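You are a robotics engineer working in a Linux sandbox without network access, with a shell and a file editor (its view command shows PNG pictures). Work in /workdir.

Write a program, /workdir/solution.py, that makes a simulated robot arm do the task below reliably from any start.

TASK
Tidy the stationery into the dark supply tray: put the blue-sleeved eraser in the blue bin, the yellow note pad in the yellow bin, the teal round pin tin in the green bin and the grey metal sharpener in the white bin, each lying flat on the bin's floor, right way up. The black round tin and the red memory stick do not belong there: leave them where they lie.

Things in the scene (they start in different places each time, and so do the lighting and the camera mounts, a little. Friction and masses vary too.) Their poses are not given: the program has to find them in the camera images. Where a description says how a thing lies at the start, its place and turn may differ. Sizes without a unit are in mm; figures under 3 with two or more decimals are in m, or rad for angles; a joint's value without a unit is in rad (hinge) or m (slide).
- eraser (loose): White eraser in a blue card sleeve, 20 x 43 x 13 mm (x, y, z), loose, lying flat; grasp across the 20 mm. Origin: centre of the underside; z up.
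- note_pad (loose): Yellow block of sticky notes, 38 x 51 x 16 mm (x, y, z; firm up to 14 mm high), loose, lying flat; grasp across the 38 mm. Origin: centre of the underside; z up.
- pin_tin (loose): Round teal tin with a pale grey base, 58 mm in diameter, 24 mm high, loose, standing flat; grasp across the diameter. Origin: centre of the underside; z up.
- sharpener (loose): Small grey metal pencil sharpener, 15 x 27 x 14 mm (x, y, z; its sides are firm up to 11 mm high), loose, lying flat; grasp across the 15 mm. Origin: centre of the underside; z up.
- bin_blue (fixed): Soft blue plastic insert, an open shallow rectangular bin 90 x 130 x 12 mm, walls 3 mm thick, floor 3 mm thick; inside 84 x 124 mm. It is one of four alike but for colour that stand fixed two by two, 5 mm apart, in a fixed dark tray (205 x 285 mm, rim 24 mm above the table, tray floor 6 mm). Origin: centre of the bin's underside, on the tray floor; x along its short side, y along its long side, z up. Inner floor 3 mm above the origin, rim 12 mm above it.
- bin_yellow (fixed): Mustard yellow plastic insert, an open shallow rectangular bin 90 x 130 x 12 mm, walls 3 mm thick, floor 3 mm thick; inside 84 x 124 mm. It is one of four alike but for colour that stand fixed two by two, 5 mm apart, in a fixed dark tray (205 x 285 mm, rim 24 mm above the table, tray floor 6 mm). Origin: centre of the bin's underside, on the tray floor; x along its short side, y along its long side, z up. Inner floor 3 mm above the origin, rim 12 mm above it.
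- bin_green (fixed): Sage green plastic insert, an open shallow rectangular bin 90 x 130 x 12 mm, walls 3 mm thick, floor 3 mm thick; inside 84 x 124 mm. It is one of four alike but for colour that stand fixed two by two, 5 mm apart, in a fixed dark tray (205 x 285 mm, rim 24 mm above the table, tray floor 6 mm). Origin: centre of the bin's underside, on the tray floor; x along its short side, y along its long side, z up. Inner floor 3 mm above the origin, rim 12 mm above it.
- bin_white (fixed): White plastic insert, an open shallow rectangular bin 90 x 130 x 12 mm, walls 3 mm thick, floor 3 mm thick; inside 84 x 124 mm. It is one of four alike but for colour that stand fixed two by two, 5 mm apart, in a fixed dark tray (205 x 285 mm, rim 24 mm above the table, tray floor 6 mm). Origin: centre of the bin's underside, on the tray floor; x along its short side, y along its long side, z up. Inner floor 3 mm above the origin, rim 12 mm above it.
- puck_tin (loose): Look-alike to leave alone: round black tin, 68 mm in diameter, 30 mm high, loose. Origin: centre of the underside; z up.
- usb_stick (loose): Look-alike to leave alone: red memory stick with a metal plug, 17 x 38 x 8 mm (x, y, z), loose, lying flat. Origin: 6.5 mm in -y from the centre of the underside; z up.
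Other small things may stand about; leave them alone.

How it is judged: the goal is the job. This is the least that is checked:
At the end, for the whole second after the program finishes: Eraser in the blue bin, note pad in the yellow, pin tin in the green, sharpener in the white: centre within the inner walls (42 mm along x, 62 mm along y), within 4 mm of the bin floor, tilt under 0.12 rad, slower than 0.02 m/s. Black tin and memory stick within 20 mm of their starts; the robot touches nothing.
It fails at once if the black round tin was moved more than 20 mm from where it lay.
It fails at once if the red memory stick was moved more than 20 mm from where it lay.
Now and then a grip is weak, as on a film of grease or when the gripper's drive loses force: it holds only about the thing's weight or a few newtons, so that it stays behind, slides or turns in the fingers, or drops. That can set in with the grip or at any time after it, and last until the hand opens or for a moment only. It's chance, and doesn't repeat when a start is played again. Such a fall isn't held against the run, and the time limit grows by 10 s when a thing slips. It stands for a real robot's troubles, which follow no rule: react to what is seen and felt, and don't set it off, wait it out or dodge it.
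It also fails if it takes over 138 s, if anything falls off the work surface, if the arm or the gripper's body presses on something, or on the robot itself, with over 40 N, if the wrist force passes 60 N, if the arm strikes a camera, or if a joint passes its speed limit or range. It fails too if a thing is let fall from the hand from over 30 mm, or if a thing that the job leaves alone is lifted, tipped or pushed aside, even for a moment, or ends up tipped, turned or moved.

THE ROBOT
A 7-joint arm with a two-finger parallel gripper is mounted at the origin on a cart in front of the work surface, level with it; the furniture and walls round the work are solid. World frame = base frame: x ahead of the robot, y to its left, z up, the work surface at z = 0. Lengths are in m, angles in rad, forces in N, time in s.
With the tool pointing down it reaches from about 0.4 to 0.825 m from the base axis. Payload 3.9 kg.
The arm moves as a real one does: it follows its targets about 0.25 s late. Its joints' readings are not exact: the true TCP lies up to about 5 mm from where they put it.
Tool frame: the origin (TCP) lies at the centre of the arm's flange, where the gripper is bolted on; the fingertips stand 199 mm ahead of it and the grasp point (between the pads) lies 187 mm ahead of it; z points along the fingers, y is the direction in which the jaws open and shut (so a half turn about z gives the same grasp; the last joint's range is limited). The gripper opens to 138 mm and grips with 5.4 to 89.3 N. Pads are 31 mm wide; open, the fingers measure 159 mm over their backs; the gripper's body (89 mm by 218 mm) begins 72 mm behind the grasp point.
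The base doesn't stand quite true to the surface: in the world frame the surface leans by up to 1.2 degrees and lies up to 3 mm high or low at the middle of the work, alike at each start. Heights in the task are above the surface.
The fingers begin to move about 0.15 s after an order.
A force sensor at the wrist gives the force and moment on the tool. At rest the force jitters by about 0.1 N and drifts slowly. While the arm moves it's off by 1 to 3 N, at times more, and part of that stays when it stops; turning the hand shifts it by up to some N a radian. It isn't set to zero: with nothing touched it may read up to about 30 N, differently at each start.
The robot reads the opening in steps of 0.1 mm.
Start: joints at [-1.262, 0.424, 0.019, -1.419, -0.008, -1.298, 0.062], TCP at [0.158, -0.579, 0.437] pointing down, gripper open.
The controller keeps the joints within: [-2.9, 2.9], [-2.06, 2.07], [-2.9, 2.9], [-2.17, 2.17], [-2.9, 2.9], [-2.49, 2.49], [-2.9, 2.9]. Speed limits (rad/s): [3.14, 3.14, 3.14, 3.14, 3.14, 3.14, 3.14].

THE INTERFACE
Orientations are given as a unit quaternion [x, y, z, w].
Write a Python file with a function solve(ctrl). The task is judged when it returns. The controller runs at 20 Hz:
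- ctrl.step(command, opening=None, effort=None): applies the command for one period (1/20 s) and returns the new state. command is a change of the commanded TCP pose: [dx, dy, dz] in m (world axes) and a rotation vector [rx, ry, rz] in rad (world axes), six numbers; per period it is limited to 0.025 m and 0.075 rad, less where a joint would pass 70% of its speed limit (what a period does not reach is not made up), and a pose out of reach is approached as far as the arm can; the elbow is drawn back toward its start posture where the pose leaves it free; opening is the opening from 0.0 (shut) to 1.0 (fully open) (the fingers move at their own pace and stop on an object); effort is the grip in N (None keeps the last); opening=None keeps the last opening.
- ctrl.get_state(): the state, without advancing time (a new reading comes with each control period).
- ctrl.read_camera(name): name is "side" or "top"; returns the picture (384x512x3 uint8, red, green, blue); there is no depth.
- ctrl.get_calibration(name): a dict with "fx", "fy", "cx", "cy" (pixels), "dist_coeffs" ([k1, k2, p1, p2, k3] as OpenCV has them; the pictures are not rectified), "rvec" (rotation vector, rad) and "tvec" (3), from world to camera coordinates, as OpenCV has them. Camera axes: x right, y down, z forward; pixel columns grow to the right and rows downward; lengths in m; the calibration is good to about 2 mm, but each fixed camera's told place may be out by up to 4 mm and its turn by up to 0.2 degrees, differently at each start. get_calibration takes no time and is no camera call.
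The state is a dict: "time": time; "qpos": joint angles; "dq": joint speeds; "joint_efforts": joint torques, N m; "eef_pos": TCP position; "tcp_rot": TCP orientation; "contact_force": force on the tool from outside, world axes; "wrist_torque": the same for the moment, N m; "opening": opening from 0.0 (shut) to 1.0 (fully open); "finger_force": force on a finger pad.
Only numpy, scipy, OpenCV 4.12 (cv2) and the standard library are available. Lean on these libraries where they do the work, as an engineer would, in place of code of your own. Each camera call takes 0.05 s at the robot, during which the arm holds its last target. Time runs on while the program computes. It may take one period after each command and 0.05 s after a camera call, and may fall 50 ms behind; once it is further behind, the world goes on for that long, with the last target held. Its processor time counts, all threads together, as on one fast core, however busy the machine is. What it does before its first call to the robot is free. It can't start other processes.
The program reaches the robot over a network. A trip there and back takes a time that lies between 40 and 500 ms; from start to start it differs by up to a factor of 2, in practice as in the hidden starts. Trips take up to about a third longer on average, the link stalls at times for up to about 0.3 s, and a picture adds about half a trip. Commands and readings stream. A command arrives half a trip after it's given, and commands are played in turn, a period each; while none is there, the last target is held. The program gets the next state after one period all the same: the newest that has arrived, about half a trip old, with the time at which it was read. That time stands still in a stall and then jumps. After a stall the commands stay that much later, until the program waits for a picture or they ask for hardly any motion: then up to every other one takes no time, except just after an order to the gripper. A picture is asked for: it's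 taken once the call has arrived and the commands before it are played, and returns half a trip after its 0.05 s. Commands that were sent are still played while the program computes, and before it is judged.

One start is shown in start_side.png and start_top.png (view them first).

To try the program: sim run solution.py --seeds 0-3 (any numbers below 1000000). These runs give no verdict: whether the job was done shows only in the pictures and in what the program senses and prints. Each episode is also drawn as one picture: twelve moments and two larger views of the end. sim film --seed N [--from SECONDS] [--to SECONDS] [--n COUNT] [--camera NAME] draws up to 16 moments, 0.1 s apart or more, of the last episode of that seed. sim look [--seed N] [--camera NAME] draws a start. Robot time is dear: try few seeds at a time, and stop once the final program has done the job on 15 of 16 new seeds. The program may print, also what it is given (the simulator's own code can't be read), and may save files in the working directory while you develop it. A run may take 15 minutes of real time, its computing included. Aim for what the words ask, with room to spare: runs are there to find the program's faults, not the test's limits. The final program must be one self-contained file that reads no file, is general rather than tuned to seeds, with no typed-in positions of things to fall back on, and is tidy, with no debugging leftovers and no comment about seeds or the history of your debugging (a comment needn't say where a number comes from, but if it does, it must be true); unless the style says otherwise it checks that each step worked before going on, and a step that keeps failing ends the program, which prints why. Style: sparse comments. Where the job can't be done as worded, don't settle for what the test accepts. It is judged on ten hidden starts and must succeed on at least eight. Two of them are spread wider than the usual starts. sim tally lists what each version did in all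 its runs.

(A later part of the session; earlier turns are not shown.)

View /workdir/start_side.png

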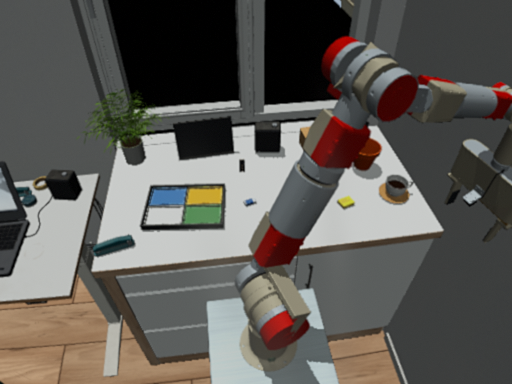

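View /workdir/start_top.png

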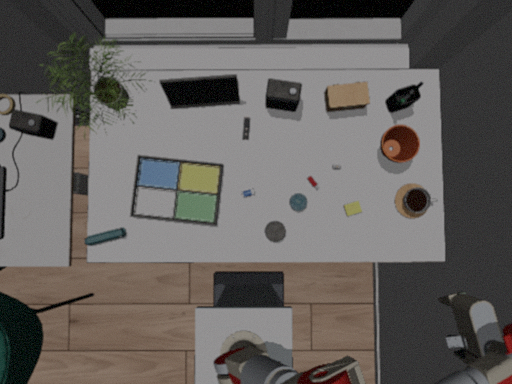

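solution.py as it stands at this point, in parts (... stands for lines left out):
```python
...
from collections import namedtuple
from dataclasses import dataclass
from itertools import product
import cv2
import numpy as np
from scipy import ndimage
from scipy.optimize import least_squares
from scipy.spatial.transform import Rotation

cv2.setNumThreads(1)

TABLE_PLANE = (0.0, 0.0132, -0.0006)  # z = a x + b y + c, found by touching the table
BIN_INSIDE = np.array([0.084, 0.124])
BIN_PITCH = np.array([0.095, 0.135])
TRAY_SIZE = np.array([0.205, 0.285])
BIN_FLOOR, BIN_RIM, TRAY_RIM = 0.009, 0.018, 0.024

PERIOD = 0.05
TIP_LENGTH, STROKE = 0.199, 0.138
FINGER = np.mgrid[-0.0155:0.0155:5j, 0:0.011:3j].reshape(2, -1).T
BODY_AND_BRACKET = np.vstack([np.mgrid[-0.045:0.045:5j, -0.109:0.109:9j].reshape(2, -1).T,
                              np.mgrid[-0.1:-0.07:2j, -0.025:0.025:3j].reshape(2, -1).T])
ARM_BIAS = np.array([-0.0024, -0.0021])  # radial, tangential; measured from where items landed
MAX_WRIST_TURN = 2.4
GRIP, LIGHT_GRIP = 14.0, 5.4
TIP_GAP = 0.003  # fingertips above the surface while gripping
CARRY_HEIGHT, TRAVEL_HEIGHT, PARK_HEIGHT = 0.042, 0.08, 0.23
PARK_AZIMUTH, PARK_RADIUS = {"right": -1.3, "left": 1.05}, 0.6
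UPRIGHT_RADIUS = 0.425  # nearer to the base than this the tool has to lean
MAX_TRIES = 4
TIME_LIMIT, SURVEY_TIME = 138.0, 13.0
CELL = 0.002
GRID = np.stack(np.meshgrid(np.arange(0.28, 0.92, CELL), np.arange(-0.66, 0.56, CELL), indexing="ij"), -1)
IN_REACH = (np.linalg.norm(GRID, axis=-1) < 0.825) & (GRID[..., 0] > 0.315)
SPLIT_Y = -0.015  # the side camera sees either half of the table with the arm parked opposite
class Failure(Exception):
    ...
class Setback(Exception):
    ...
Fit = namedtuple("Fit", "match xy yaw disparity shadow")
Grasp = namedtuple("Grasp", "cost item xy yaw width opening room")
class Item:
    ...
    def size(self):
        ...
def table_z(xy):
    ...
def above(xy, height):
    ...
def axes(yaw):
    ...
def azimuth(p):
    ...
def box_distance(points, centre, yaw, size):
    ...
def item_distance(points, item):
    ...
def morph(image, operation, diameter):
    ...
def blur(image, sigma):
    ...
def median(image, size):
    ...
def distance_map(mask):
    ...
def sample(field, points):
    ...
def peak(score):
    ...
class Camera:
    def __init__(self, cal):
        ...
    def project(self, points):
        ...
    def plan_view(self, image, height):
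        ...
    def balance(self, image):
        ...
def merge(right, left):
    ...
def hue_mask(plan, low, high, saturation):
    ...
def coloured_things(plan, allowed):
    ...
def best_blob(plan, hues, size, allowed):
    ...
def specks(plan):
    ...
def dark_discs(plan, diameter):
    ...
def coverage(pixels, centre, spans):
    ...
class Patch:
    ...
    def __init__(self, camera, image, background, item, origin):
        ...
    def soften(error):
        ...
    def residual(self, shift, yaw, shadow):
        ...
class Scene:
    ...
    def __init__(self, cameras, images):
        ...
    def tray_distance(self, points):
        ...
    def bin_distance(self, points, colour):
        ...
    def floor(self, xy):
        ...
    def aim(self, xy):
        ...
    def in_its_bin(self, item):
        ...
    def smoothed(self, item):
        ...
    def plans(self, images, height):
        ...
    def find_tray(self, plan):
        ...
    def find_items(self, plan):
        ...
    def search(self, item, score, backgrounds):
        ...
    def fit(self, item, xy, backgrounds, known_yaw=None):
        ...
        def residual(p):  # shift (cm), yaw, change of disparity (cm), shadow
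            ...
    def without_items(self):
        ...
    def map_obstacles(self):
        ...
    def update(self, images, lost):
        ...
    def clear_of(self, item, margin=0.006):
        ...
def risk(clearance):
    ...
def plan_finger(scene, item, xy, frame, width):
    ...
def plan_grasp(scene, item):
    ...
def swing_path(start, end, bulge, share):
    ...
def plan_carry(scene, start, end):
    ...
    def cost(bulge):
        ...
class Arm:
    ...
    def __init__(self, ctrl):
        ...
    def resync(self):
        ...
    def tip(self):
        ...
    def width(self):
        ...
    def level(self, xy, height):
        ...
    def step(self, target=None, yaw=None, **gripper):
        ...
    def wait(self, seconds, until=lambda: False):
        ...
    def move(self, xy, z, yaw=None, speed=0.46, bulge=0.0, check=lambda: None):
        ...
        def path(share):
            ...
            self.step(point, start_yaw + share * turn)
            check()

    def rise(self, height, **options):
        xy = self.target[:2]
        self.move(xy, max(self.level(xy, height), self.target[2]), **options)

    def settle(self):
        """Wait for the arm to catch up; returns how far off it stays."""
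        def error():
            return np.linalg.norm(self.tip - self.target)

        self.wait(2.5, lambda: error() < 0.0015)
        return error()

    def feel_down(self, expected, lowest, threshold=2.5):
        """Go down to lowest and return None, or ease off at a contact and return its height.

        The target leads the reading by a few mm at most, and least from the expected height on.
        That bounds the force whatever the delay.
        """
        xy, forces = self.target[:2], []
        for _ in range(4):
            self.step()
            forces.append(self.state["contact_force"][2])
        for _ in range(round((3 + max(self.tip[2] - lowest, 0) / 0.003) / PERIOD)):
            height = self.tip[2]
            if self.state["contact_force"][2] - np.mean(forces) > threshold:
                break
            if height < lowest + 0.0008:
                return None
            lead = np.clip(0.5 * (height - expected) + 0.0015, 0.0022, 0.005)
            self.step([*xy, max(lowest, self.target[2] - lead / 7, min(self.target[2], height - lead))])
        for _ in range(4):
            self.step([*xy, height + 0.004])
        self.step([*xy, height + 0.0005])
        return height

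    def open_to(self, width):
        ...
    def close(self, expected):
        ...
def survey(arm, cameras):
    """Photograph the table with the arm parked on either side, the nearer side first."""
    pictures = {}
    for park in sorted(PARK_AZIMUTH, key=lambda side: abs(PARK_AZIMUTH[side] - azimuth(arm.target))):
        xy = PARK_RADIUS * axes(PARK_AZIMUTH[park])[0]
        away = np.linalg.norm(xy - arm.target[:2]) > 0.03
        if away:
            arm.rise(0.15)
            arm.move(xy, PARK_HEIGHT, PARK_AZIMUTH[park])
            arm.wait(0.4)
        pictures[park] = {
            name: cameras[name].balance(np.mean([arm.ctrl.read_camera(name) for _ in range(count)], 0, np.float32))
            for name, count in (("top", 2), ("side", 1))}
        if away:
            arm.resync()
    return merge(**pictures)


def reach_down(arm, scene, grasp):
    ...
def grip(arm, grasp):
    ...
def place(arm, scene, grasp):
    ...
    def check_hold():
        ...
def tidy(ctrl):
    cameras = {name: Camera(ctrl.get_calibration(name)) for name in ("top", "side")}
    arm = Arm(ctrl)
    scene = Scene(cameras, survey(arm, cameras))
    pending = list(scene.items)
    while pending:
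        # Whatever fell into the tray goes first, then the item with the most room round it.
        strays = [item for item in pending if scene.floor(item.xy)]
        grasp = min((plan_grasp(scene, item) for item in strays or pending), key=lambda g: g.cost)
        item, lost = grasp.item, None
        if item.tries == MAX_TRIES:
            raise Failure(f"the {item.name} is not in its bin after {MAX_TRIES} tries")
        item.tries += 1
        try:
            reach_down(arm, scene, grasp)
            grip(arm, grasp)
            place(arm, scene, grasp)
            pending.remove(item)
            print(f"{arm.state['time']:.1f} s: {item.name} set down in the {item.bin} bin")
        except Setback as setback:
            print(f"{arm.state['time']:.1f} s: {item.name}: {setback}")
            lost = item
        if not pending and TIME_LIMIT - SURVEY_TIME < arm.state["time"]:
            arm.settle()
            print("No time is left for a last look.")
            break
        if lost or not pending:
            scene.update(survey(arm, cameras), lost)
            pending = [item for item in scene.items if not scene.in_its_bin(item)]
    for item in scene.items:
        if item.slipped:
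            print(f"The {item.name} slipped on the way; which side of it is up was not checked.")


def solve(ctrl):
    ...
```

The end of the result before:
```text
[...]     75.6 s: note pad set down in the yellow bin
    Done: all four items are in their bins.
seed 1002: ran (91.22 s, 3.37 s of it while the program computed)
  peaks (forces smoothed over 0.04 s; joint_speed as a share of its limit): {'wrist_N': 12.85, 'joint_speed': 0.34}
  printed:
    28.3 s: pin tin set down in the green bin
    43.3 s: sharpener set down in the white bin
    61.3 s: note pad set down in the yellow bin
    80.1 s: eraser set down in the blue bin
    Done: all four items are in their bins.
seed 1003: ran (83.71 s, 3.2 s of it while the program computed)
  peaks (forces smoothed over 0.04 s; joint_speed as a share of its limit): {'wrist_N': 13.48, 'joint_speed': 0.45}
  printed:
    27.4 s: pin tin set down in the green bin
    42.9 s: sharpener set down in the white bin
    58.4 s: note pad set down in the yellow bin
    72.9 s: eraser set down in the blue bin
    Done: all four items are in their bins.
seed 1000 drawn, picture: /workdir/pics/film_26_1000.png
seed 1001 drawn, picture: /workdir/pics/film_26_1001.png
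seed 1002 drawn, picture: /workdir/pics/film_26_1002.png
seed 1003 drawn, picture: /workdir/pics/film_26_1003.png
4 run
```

```bash
cd /workdir; sim run solution.py --seeds 1004-1009 | grep -v "set down"; sim film --seed 1000 --n 2 --camera top
```

```text
seed 1004: ran (82.08 s, 2.92 s of it while the program computed)
  peaks (forces smoothed over 0.04 s; joint_speed as a share of its limit): {'wrist_N': 9.65, 'joint_speed': 0.34}
  printed:
    Done: all four items are in their bins.
seed 1005: ran (84.22 s, 2.99 s of it while the program computed)
  peaks (forces smoothed over 0.04 s; joint_speed as a share of its limit): {'wrist_N': 7.61, 'joint_speed': 0.24}
  printed:
    Done: all four items are in their bins.
seed 1006: ran (87.39 s, 2.83 s of it while the program computed)
  peaks (forces smoothed over 0.04 s; joint_speed as a share of its limit): {'wrist_N': 10.34, 'joint_speed': 0.25}
  printed:
    Done: all four items are in their bins.
seed 1007: ran (82.71 s, 2.84 s of it while the program computed)
  peaks (forces smoothed over 0.04 s; joint_speed as a share of its limit): {'wrist_N': 9.65, 'joint_speed': 0.45}
  printed:
    Done: all four items are in their bins.
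seed 1008: ran (132.83 s, 6.17 s of it while the program computed)
  peaks (forces smoothed over 0.04 s; joint_speed as a share of its limit): {'wrist_N': 9.66, 'joint_speed': 0.4}
  printed:
    19.5 s: pin tin: it slipped from the fingers
    34.7 s: eraser: the arm does not get to it
    50.4 s: pin tin: the arm does not get to it
    The pin tin slipped on the way; which side of it is up was not checked.
    Done: all four items are in their bins.
seed 1009: ran (82.41 s, 2.72 s of it while the program computed)
  peaks (forces smoothed over 0.04 s; joint_speed as a share of its limit): {'wrist_N': 10.72, 'joint_speed': 0.44}
  printed:
    Done: all four items are in their bins.
seed 1004 drawn, picture: /workdir/pics/film_32_1004.png
seed 1005 drawn, picture: /workdir/pics/film_32_1005.png
seed 1006 drawn, picture: /workdir/pics/film_32_1006.png
seed 1007 drawn, picture: /workdir/pics/film_32_1007.png
seed 1008 drawn, picture: /workdir/pics/film_32_1008.png
seed 1009 drawn, picture: /workdir/pics/film_32_1009.png
6 run
picture: /workdir/pics/part_0_1000.png
```

```bash
cd /workdir; sim film --seed 1008 --from 18 --to 52 --n 16 --camera top; ls -t pics | head -3; cp pics/$(ls -t pics | head -1) f.png
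```

View /workdir/f.png

```text
picture: /workdir/pics/part_1_1008.png
part_1_1008.png
part_0_1000.png
film_32_1009.png
```

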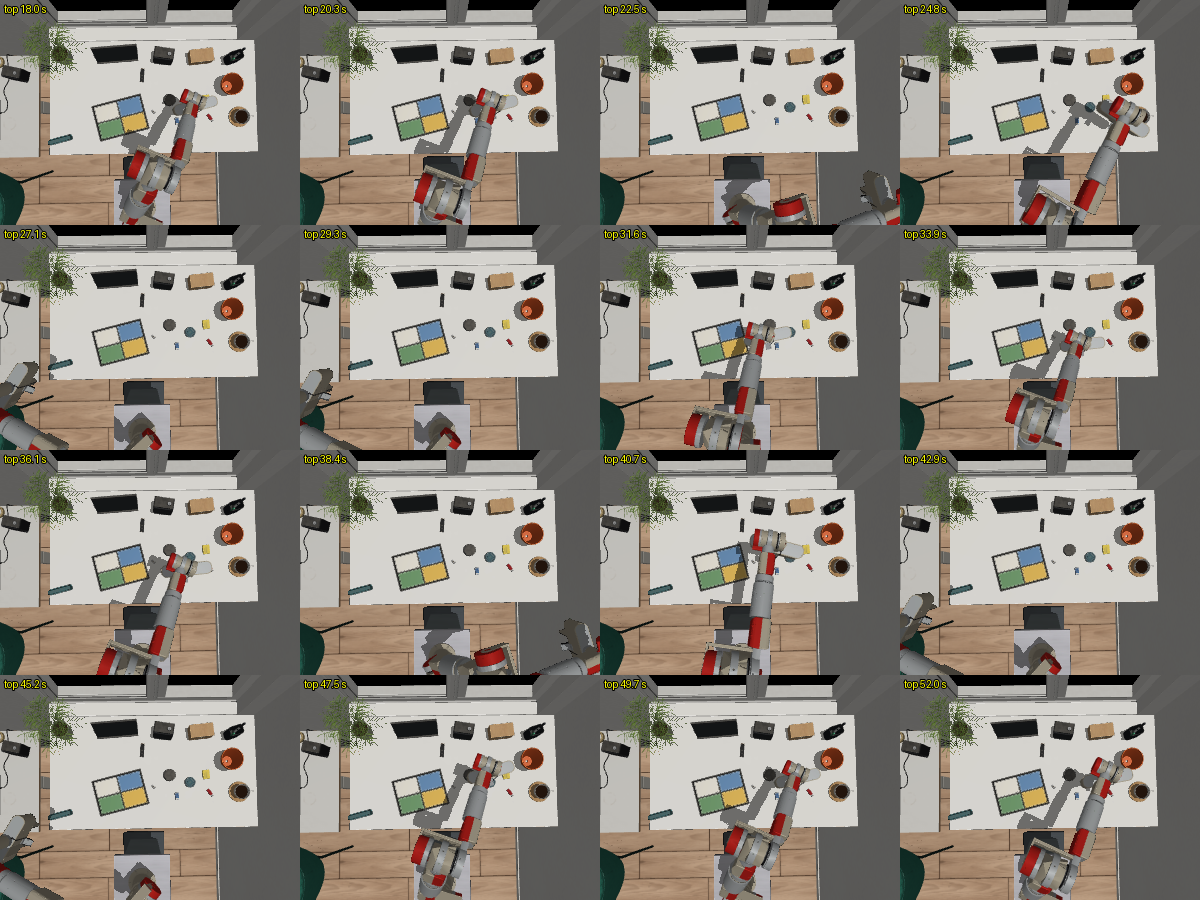

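```bash
cd /workdir; python3 - <<'E'
import pickle,glob
from solution import *
np.set_printoptions(precision=1,suppress=True)
for n in sorted(glob.glob('data/run_*')):
    L=pickle.load(open(n,'rb'))['log']
    tip=lambda s:s['eef_pos']+Rotation.from_quat(s['tcp_rot']).apply([0,0,.199])
    print(n,end=' ')
    for i in range(1,len(L)):
        dt=L[i][1]['time']-L[i-1][1]['time']
        if dt>1.4: print(f"t{L[i][1]['time']:.0f} reading-after-compute minus sync",(tip(L[i][1])-L[i][0])*1e3,end='; ')
    print('at grips',[np.round((tip(L[i][1])-L[i][0])*1e3,1).tolist() for i in range(1,len(L)) if L[i][1]['finger_force']>12>L[i-1][1]['finger_force']][:4])
E
```

```text
data/run_17066.pkl t7 reading-after-compute minus sync [-0.1  0.4  0. ]; at grips [[-0.0, -0.3, 0.2], [-0.1, 0.4, -0.1], [0.8, 0.3, -0.5], [-0.9, 0.8, -0.4]]
data/run_22704.pkl t7 reading-after-compute minus sync [-0.2  0.2  0. ]; at grips [[-0.4, -0.2, 0.1], [-0.4, 0.2, -0.8], [-0.1, 0.3, -0.1], [-0.2, 0.1, -0.1]]
data/run_28236.pkl t7 reading-after-compute minus sync [-0.3  0.4 -0.1]; at grips [[0.0, 0.2, 0.1], [-0.4, 0.4, -0.2], [-0.3, 0.4, -0.1], [-0.9, 0.4, -1.7]]
data/run_40206.pkl t7 reading-after-compute minus sync [-2.9  2.2  0.2]; at grips [[1.4, -0.1, 0.2], [-5.1, 1.5, -33.9], [0.5, 0.1, -0.3], [0.5, 0.0, -0.1]]
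data/run_41995.pkl t8 reading-after-compute minus sync [-0.1  0.1  0. ]; at grips [[0.2, 0.1, 0.1], [-0.4, -8.9, -1.7], [-0.3, 0.1, -0.1], [-0.5, 0.4, -1.6]]
data/run_57202.pkl t9 reading-after-compute minus sync [0.  0.2 0. ]; at grips [[0.0, 0.2, -0.0], [-0.5, 0.2, -1.4], [-0.6, 0.2, -1.7], [-0.1, 0.3, -0.1]]
data/run_59592.pkl t8 reading-after-compute minus sync [-0.2  0.   0. ]; t50 reading-after-compute minus sync [-0.3 -0.2 -0.1]; at grips [[-0.6, 0.6, -0.0], [-0.4, 0.2, -0.4], [-0.7, -0.3, -0.2], [-0.7, 0.2, -0.3]]
data/run_6714.pkl t7 reading-after-compute minus sync [-0.2  0.2  0. ]; t44 reading-after-compute minus sync [ 0.2  0.1 -0.1]; t79 reading-after-compute minus sync [-1.2 -0.3 -0.1]; at grips [[0.1, 0.1, 0.1], [-0.1, 0.3, 0.0], [8.1, 5.2, 0.6], [-1.1, -0.2, -0.8]]
data/run_68863.pkl t9 reading-after-compute minus sync [0.  0.2 0. ]; t86 reading-after-compute minus sync [-0.  0.  0.]; at grips [[0.5, -0.0, 0.1], [-0.2, 0.1, -0.7], [0.1, 0.2, 0.0], [-0.2, -0.2, 0.1]]
data/run_91733.pkl t7 reading-after-compute minus sync [-0.3  0.3 -0.1]; at grips [[0.3, -0.0, 0.1], [-0.2, 0.4, -0.1], [-0.2, 0.4, -0.1], [-0.2, 0.4, -0.1]]
data/run_97608.pkl t8 reading-after-compute minus sync [-0.2  0.3 -0. ]; at grips [[0.0, 0.2, 0.1], [-0.2, 0.4, -0.1], [-0.7, 0.5, -1.2], [-0.2, 0.4, -0.2]]
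```

```bash
cd /workdir; python3 - <<'E'
s=open('solution.py').read()
def rep(a,b):
    global s
    assert a in s,a
    s=s.replace(a,b)
def between(a,b,t):
    global s
    i=s.index(a); j=s.index(b,i) if b else len(s); s=s[:i]+t+s[j:]
rep("BIN_FLOOR, BIN_RIM, TRAY_RIM = 0.009, 0.018, 0.024","BIN_FLOOR, TRAY_RIM = 0.009, 0.024")
between("    def settle(","    def feel_down",'''    def settle(self):
        """Wait for the arm to catch up, making good a lasting offset; returns how far off it stays."""
        def error():
            return np.linalg.norm(self.tip - self.target)

        if not self.wait(1.8, lambda: error() < 0.0015):
            most = np.array([0.015, 0.015, 0.0015])
            self.flange += np.clip(self.tip - self.target, -most, most)
            self.step(self.target)
            self.wait(1.5, lambda: error() < 0.0015)
        return error()

''')
rep('''        away = np.linalg.norm(xy - arm.target[:2]) > 0.03
        if away:
''','''        if np.linalg.norm(xy - arm.target[:2]) > 0.03:
''')
rep('''        if away:
            arm.resync()
''','')
rep('''    pending = list(scene.items)
''','''    arm.resync()  # the arm sags at the start, until it first moves
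    pending = list(scene.items)
''')
open('solution.py','w').write(s)
E
cat > inj2.py <<'E'

_g0=grip; _n=[0]
def grip(arm,g):
    _n[0]+=1
    if _n[0]<3: raise Setback('injected')
    _g0(arm,g)
_m=merge; _A=[]; _i=Arm.__init__
def _init(a,c): _i(a,c); _A.append(a)
Arm.__init__=_init
def merge(**k):
    a=_A[0]; a.state=a.ctrl.get_state(); print('  park error',(a.tip-a.target)*1e3); return _m(**k)
_s=Arm.settle
def _set(a):
    t=a.state['time']; f=a.flange.copy(); r=_s(a); print('  settle',round(a.state['time']-t,2),round(r*1e3,1)); return r
Arm.settle=_set
E
cat solution.py devtail.py inj2.py > inj.py; sim run inj.py --seeds 1008
```

```text
seed 1008: ran (115.02 s, 5.16 s of it while the program computed)
  peaks (forces smoothed over 0.04 s; joint_speed as a share of its limit): {'wrist_N': 8.9, 'joint_speed': 0.35}
  printed:
      park error [-3.0519  0.4183  9.0126]
      settle 0.53 1.3
       15.5 contact 0.2
    17.0 s: pin tin: injected
      park error [-2.4707  1.5381  1.3983]
       seen [('pin tin', array([ 110., -442.]), 1.01), ('note pad', array([ 126., -409.]), -0.18), ('eraser', array([ -86., -263.]), -0.14), ('sharpener', array([   1., -261.]), 0.51)]
      settle 0.7 1.3
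    33.3 s: eraser: injected
      park error [-5.3683  3.1634  1.5808]
       seen [('pin tin', array([ 110., -442.]), -0.24), ('note pad', array([ 126., -409.]), -0.17), ('eraser', array([ -86., -264.]), -0.14), ('sharpener', array([   1., -261.]), 0.52)]
      settle 0.69 1.2
       52.5 closed 57.3 F 14.0 at [ 0.5575 -0.2751] yaw 0.24
      settle 0.82 1.5
       60.8 contact 12.1
    61.9 s: pin tin set down in the green bin
      settle 0.61 1.2
       68.1 closed 18.8 F 14.0 at [ 0.4857 -0.2044] yaw 0.10
      settle 0.71 1.5
       74.0 contact 11.6
    75.1 s: eraser set down in the blue bin
      settle 0.59 1.1
       82.9 closed 14.8 F 14.0 at [ 0.542  -0.0717] yaw 0.76
      settle 0.49 1.2
       88.3 contact 12.1
    89.4 s: sharpener set down in the white bin
      settle 0.54 0.8
       96.4 closed 51.1 F 13.8 at [ 0.6054 -0.3728] yaw -1.50
      settle 0.46 1.1
       102.8 contact 11.5
    103.9 s: note pad set down in the yellow bin
      park error [1.334  0.443  0.0744]
       seen [('pin tin', array([ 2., -1.]), 1.11), ('note pad', array([ 1., -2.]), -1.55), ('eraser', array([-0., -3.]), 0.0), ('sharpener', array([ 2., -3.]), -0.04)]
    Done: all four items are in their bins.
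    data/run_91022.pkl
seed 1008 drawn, picture: /workdir/pics/film_33_1008.png
1 run
```

```bash
cd /workdir; sim run solution.py --seeds 2000-2003 | grep -vE "set down|printed|drawn"; sim run solution.py --seeds 2004-2007 | grep -vE "set down|printed|drawn"
```

```text
seed 2000: ran (80.98 s, 2.83 s of it while the program computed)
  peaks (forces smoothed over 0.04 s; joint_speed as a share of its limit): {'wrist_N': 8.3, 'joint_speed': 0.22}
    Done: all four items are in their bins.
seed 2001: ran (86.17 s, 2.75 s of it while the program computed)
  peaks (forces smoothed over 0.04 s; joint_speed as a share of its limit): {'wrist_N': 10.68, 'joint_speed': 0.44}
    Done: all four items are in their bins.
seed 2002: ran (82.98 s, 2.7 s of it while the program computed)
  peaks (forces smoothed over 0.04 s; joint_speed as a share of its limit): {'wrist_N': 10.78, 'joint_speed': 0.46}
    Done: all four items are in their bins.
seed 2003: ran (82.07 s, 2.78 s of it while the program computed)
  peaks (forces smoothed over 0.04 s; joint_speed as a share of its limit): {'wrist_N': 11.46, 'joint_speed': 0.46}
    Done: all four items are in their bins.
4 run
seed 2004: ran (87.22 s, 2.99 s of it while the program computed)
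  peaks (forces smoothed over 0.04 s; joint_speed as a share of its limit): {'wrist_N': 10.3, 'joint_speed': 0.46}
    Done: all four items are in their bins.
seed 2005: ran (83.28 s, 2.73 s of it while the program computed)
  peaks (forces smoothed over 0.04 s; joint_speed as a share of its limit): {'wrist_N': 9.87, 'joint_speed': 0.24}
    Done: all four items are in their bins.
seed 2006: ran (86.55 s, 2.92 s of it while the program computed)
  peaks (forces smoothed over 0.04 s; joint_speed as a share of its limit): {'wrist_N': 10.42, 'joint_speed': 0.43}
    Done: all four items are in their bins.
seed 2007: ran (86.35 s, 2.58 s of it while the program computed)
  peaks (forces smoothed over 0.04 s; joint_speed as a share of its limit): {'wrist_N': 8.09, 'joint_speed': 0.42}
    Done: all four items are in their bins.
4 run
```

```bash
cd /workdir; sim tally | tail -8; ls pics | grep _20[01][0-9]
```

```text
version 5, dev.py: 4 runs, on seeds 11,15,59,76; peak wrist force 18 N, highest fall 0 mm, largest shift of a thing to be left alone 0 mm
version 6, inj.py: 1 runs, on seeds 8; peak wrist force 20 N, highest fall 6 mm, largest shift of a thing to be left alone 0 mm
version 7, inj.py: 1 runs, on seeds 20; peak wrist force 24 N, highest fall 6 mm, largest shift of a thing to be left alone 0 mm
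version 8, inj.py: 1 runs, on seeds 8; peak wrist force 10 N, highest fall 3 mm, largest shift of a thing to be left alone 0 mm
version 9, dev.py: 3 runs, on seeds 23,52,71; peak wrist force 13 N, highest fall 0 mm, largest shift of a thing to be left alone 0 mm
version 10, solution.py: 10 runs, on seeds 1000-1009; peak wrist force 14 N, highest fall 9 mm, largest shift of a thing to be left alone 0 mm
version 11, inj.py: 1 runs, on seeds 1008; peak wrist force 9 N, highest fall 0 mm, largest shift of a thing to be left alone 0 mm
version 12, solution.py as it stands: 8 runs, on seeds 2000-2007; peak wrist force 12 N, highest fall 0 mm, largest shift of a thing to be left alone 0 mm
film_37_2000.png
film_37_2001.png
film_37_2002.png
film_37_2003.png
film_41_2004.png
film_41_2005.png
film_41_2006.png
film_41_2007.png
```

```bash
cd /workdir; sim run solution.py --seeds 2008-2011 | grep -vE "set down|printed|drawn"; sim run solution.py --seeds 2012-2015 | grep -vE "set down|printed|drawn"; sim tally | tail -1
python3 - <<'E'
import cv2,glob,numpy as np
ims=[]
for s in range(2000,2016):
    a=cv2.imread(glob.glob(f'pics/film_*_{s}.png')[0])[800:1000,120:520]; a=cv2.resize(a,None,fx=2,fy=2,interpolation=cv2.INTER_CUBIC); cv2.putText(a,str(s),(5,390),0,.7,(0,0,255),2); ims.append(a)
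for k in (0,1): cv2.imwrite(f'end{k}.png',np.vstack([np.hstack(ims[8*k+2*i:8*k+2*i+2]) for i in range(4)]))
E
```

View /workdir/end0.png

View /workdir/end1.png

```text
seed 2008: ran (90.03 s, 3.08 s of it while the program computed)
  peaks (forces smoothed over 0.04 s; joint_speed as a share of its limit): {'wrist_N': 8.66, 'joint_speed': 0.43}
    Done: all four items are in their bins.
seed 2009: ran (84.32 s, 3.09 s of it while the program computed)
  peaks (forces smoothed over 0.04 s; joint_speed as a share of its limit): {'wrist_N': 8.56, 'joint_speed': 0.44}
    Done: all four items are in their bins.
seed 2010: ran (87.55 s, 3.06 s of it while the program computed)
  peaks (forces smoothed over 0.04 s; joint_speed as a share of its limit): {'wrist_N': 10.38, 'joint_speed': 0.47}
    Done: all four items are in their bins.
seed 2011: ran (79.23 s, 3.05 s of it while the program computed)
  peaks (forces smoothed over 0.04 s; joint_speed as a share of its limit): {'wrist_N': 7.1, 'joint_speed': 0.36}
    Done: all four items are in their bins.
4 run
seed 2012: ran (78.45 s, 2.98 s of it while the program computed)
  peaks (forces smoothed over 0.04 s; joint_speed as a share of its limit): {'wrist_N': 9.92, 'joint_speed': 0.45}
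    Done: all four items are in their bins.
seed 2013: ran (80.18 s, 3.43 s of it while the program computed)
  peaks (forces smoothed over 0.04 s; joint_speed as a share of its limit): {'wrist_N': 9.2, 'joint_speed': 0.43}
    Done: all four items are in their bins.
seed 2014: ran (88.34 s, 2.96 s of it while the program computed)
  peaks (forces smoothed over 0.04 s; joint_speed as a share of its limit): {'wrist_N': 9.54, 'joint_speed': 0.44}
    Done: all four items are in their bins.
seed 2015: ran (83.02 s, 3.44 s of it while the program computed)
  peaks (forces smoothed over 0.04 s; joint_speed as a share of its limit): {'wrist_N': 8.62, 'joint_speed': 0.22}
    Done: all four items are in their bins.
4 run
version 12, solution.py as it stands: 16 runs, on seeds 2000-2015; peak wrist force 12 N, highest fall 0 mm, largest shift of a thing to be left alone 0 mm
```

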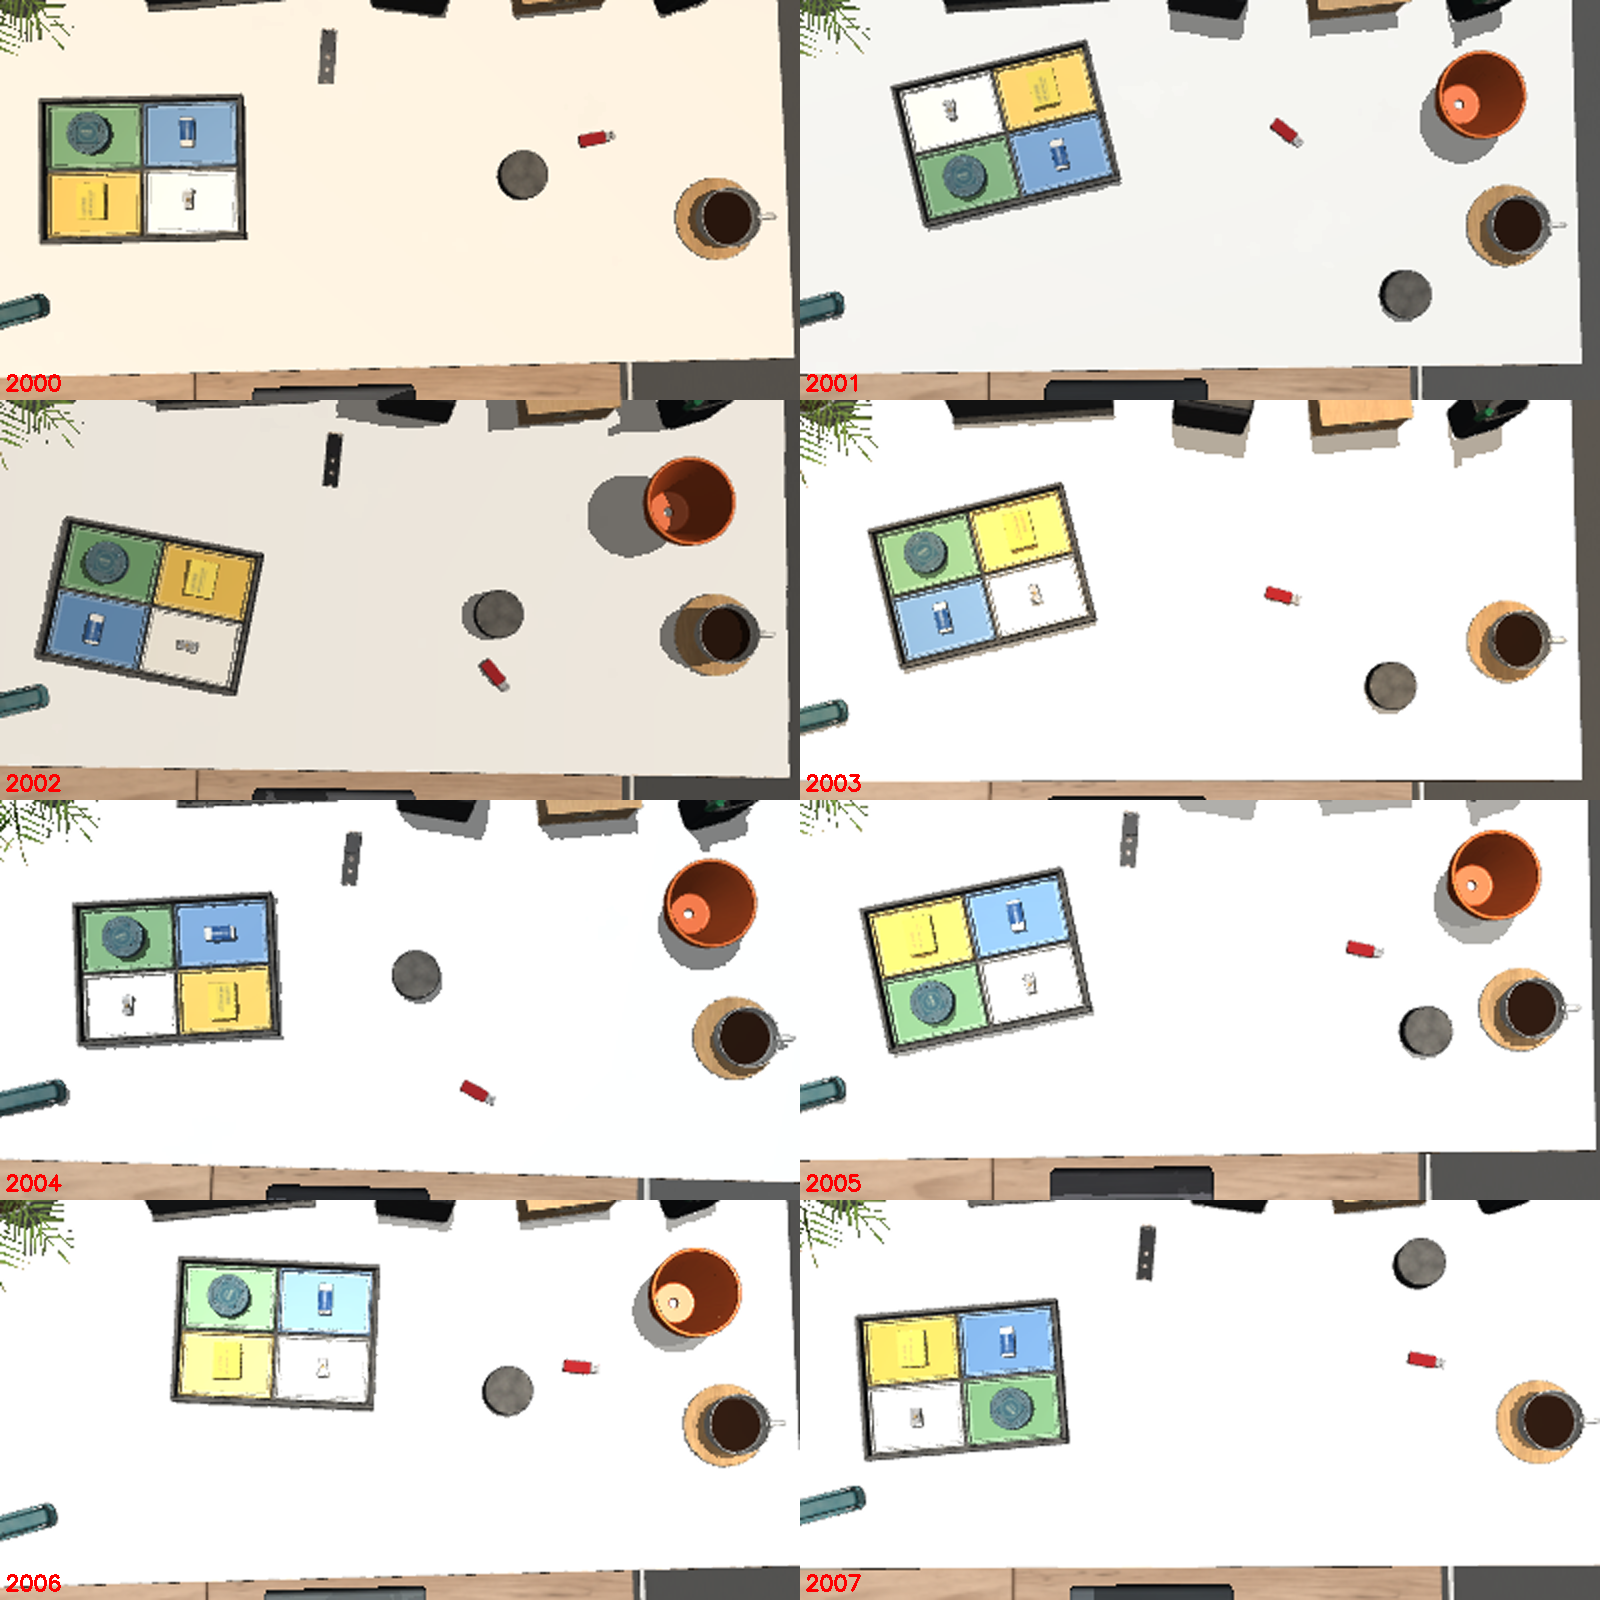

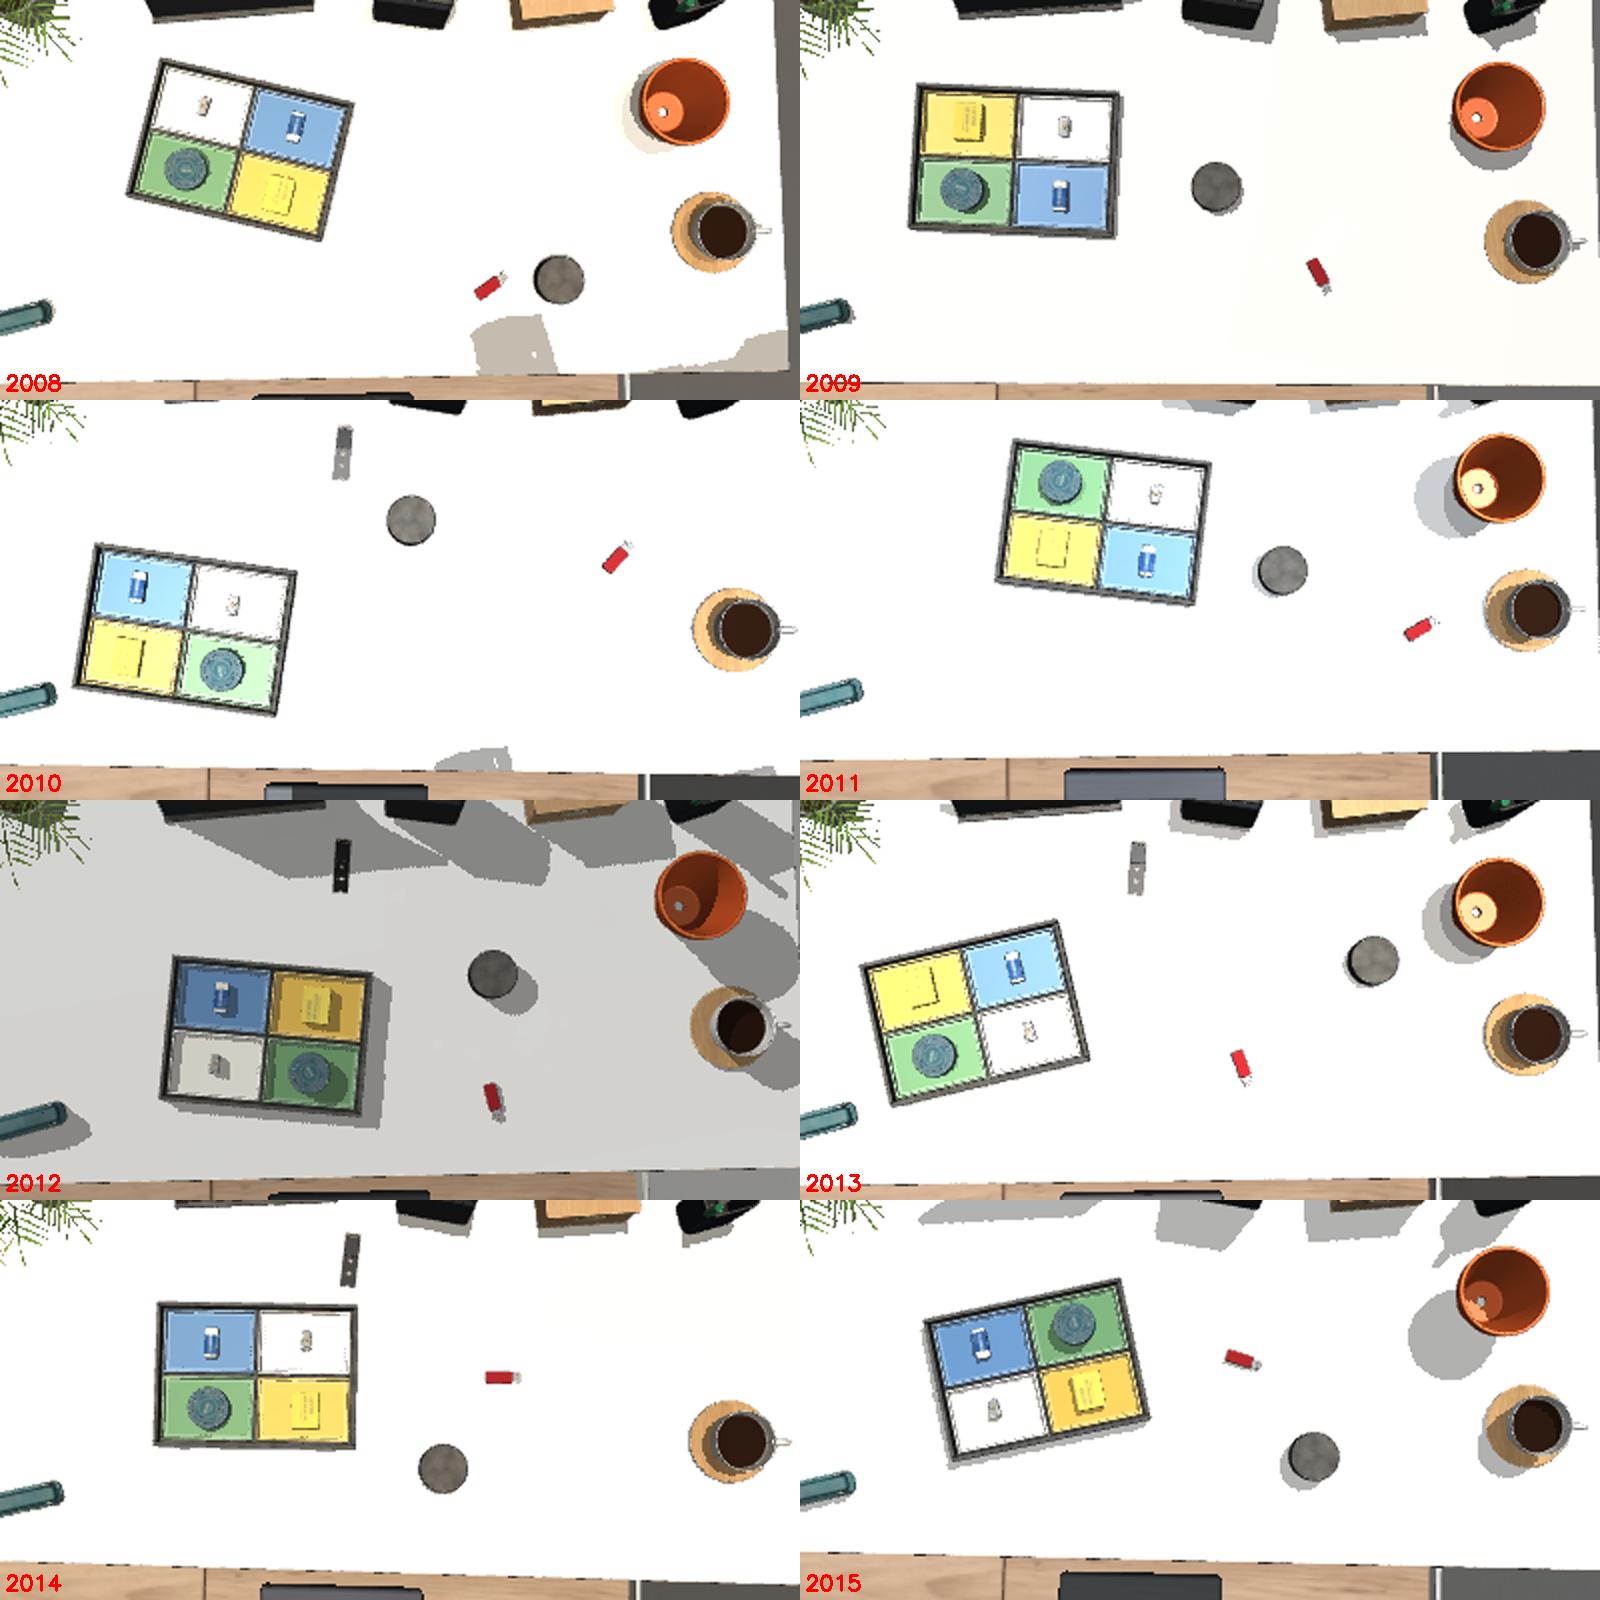

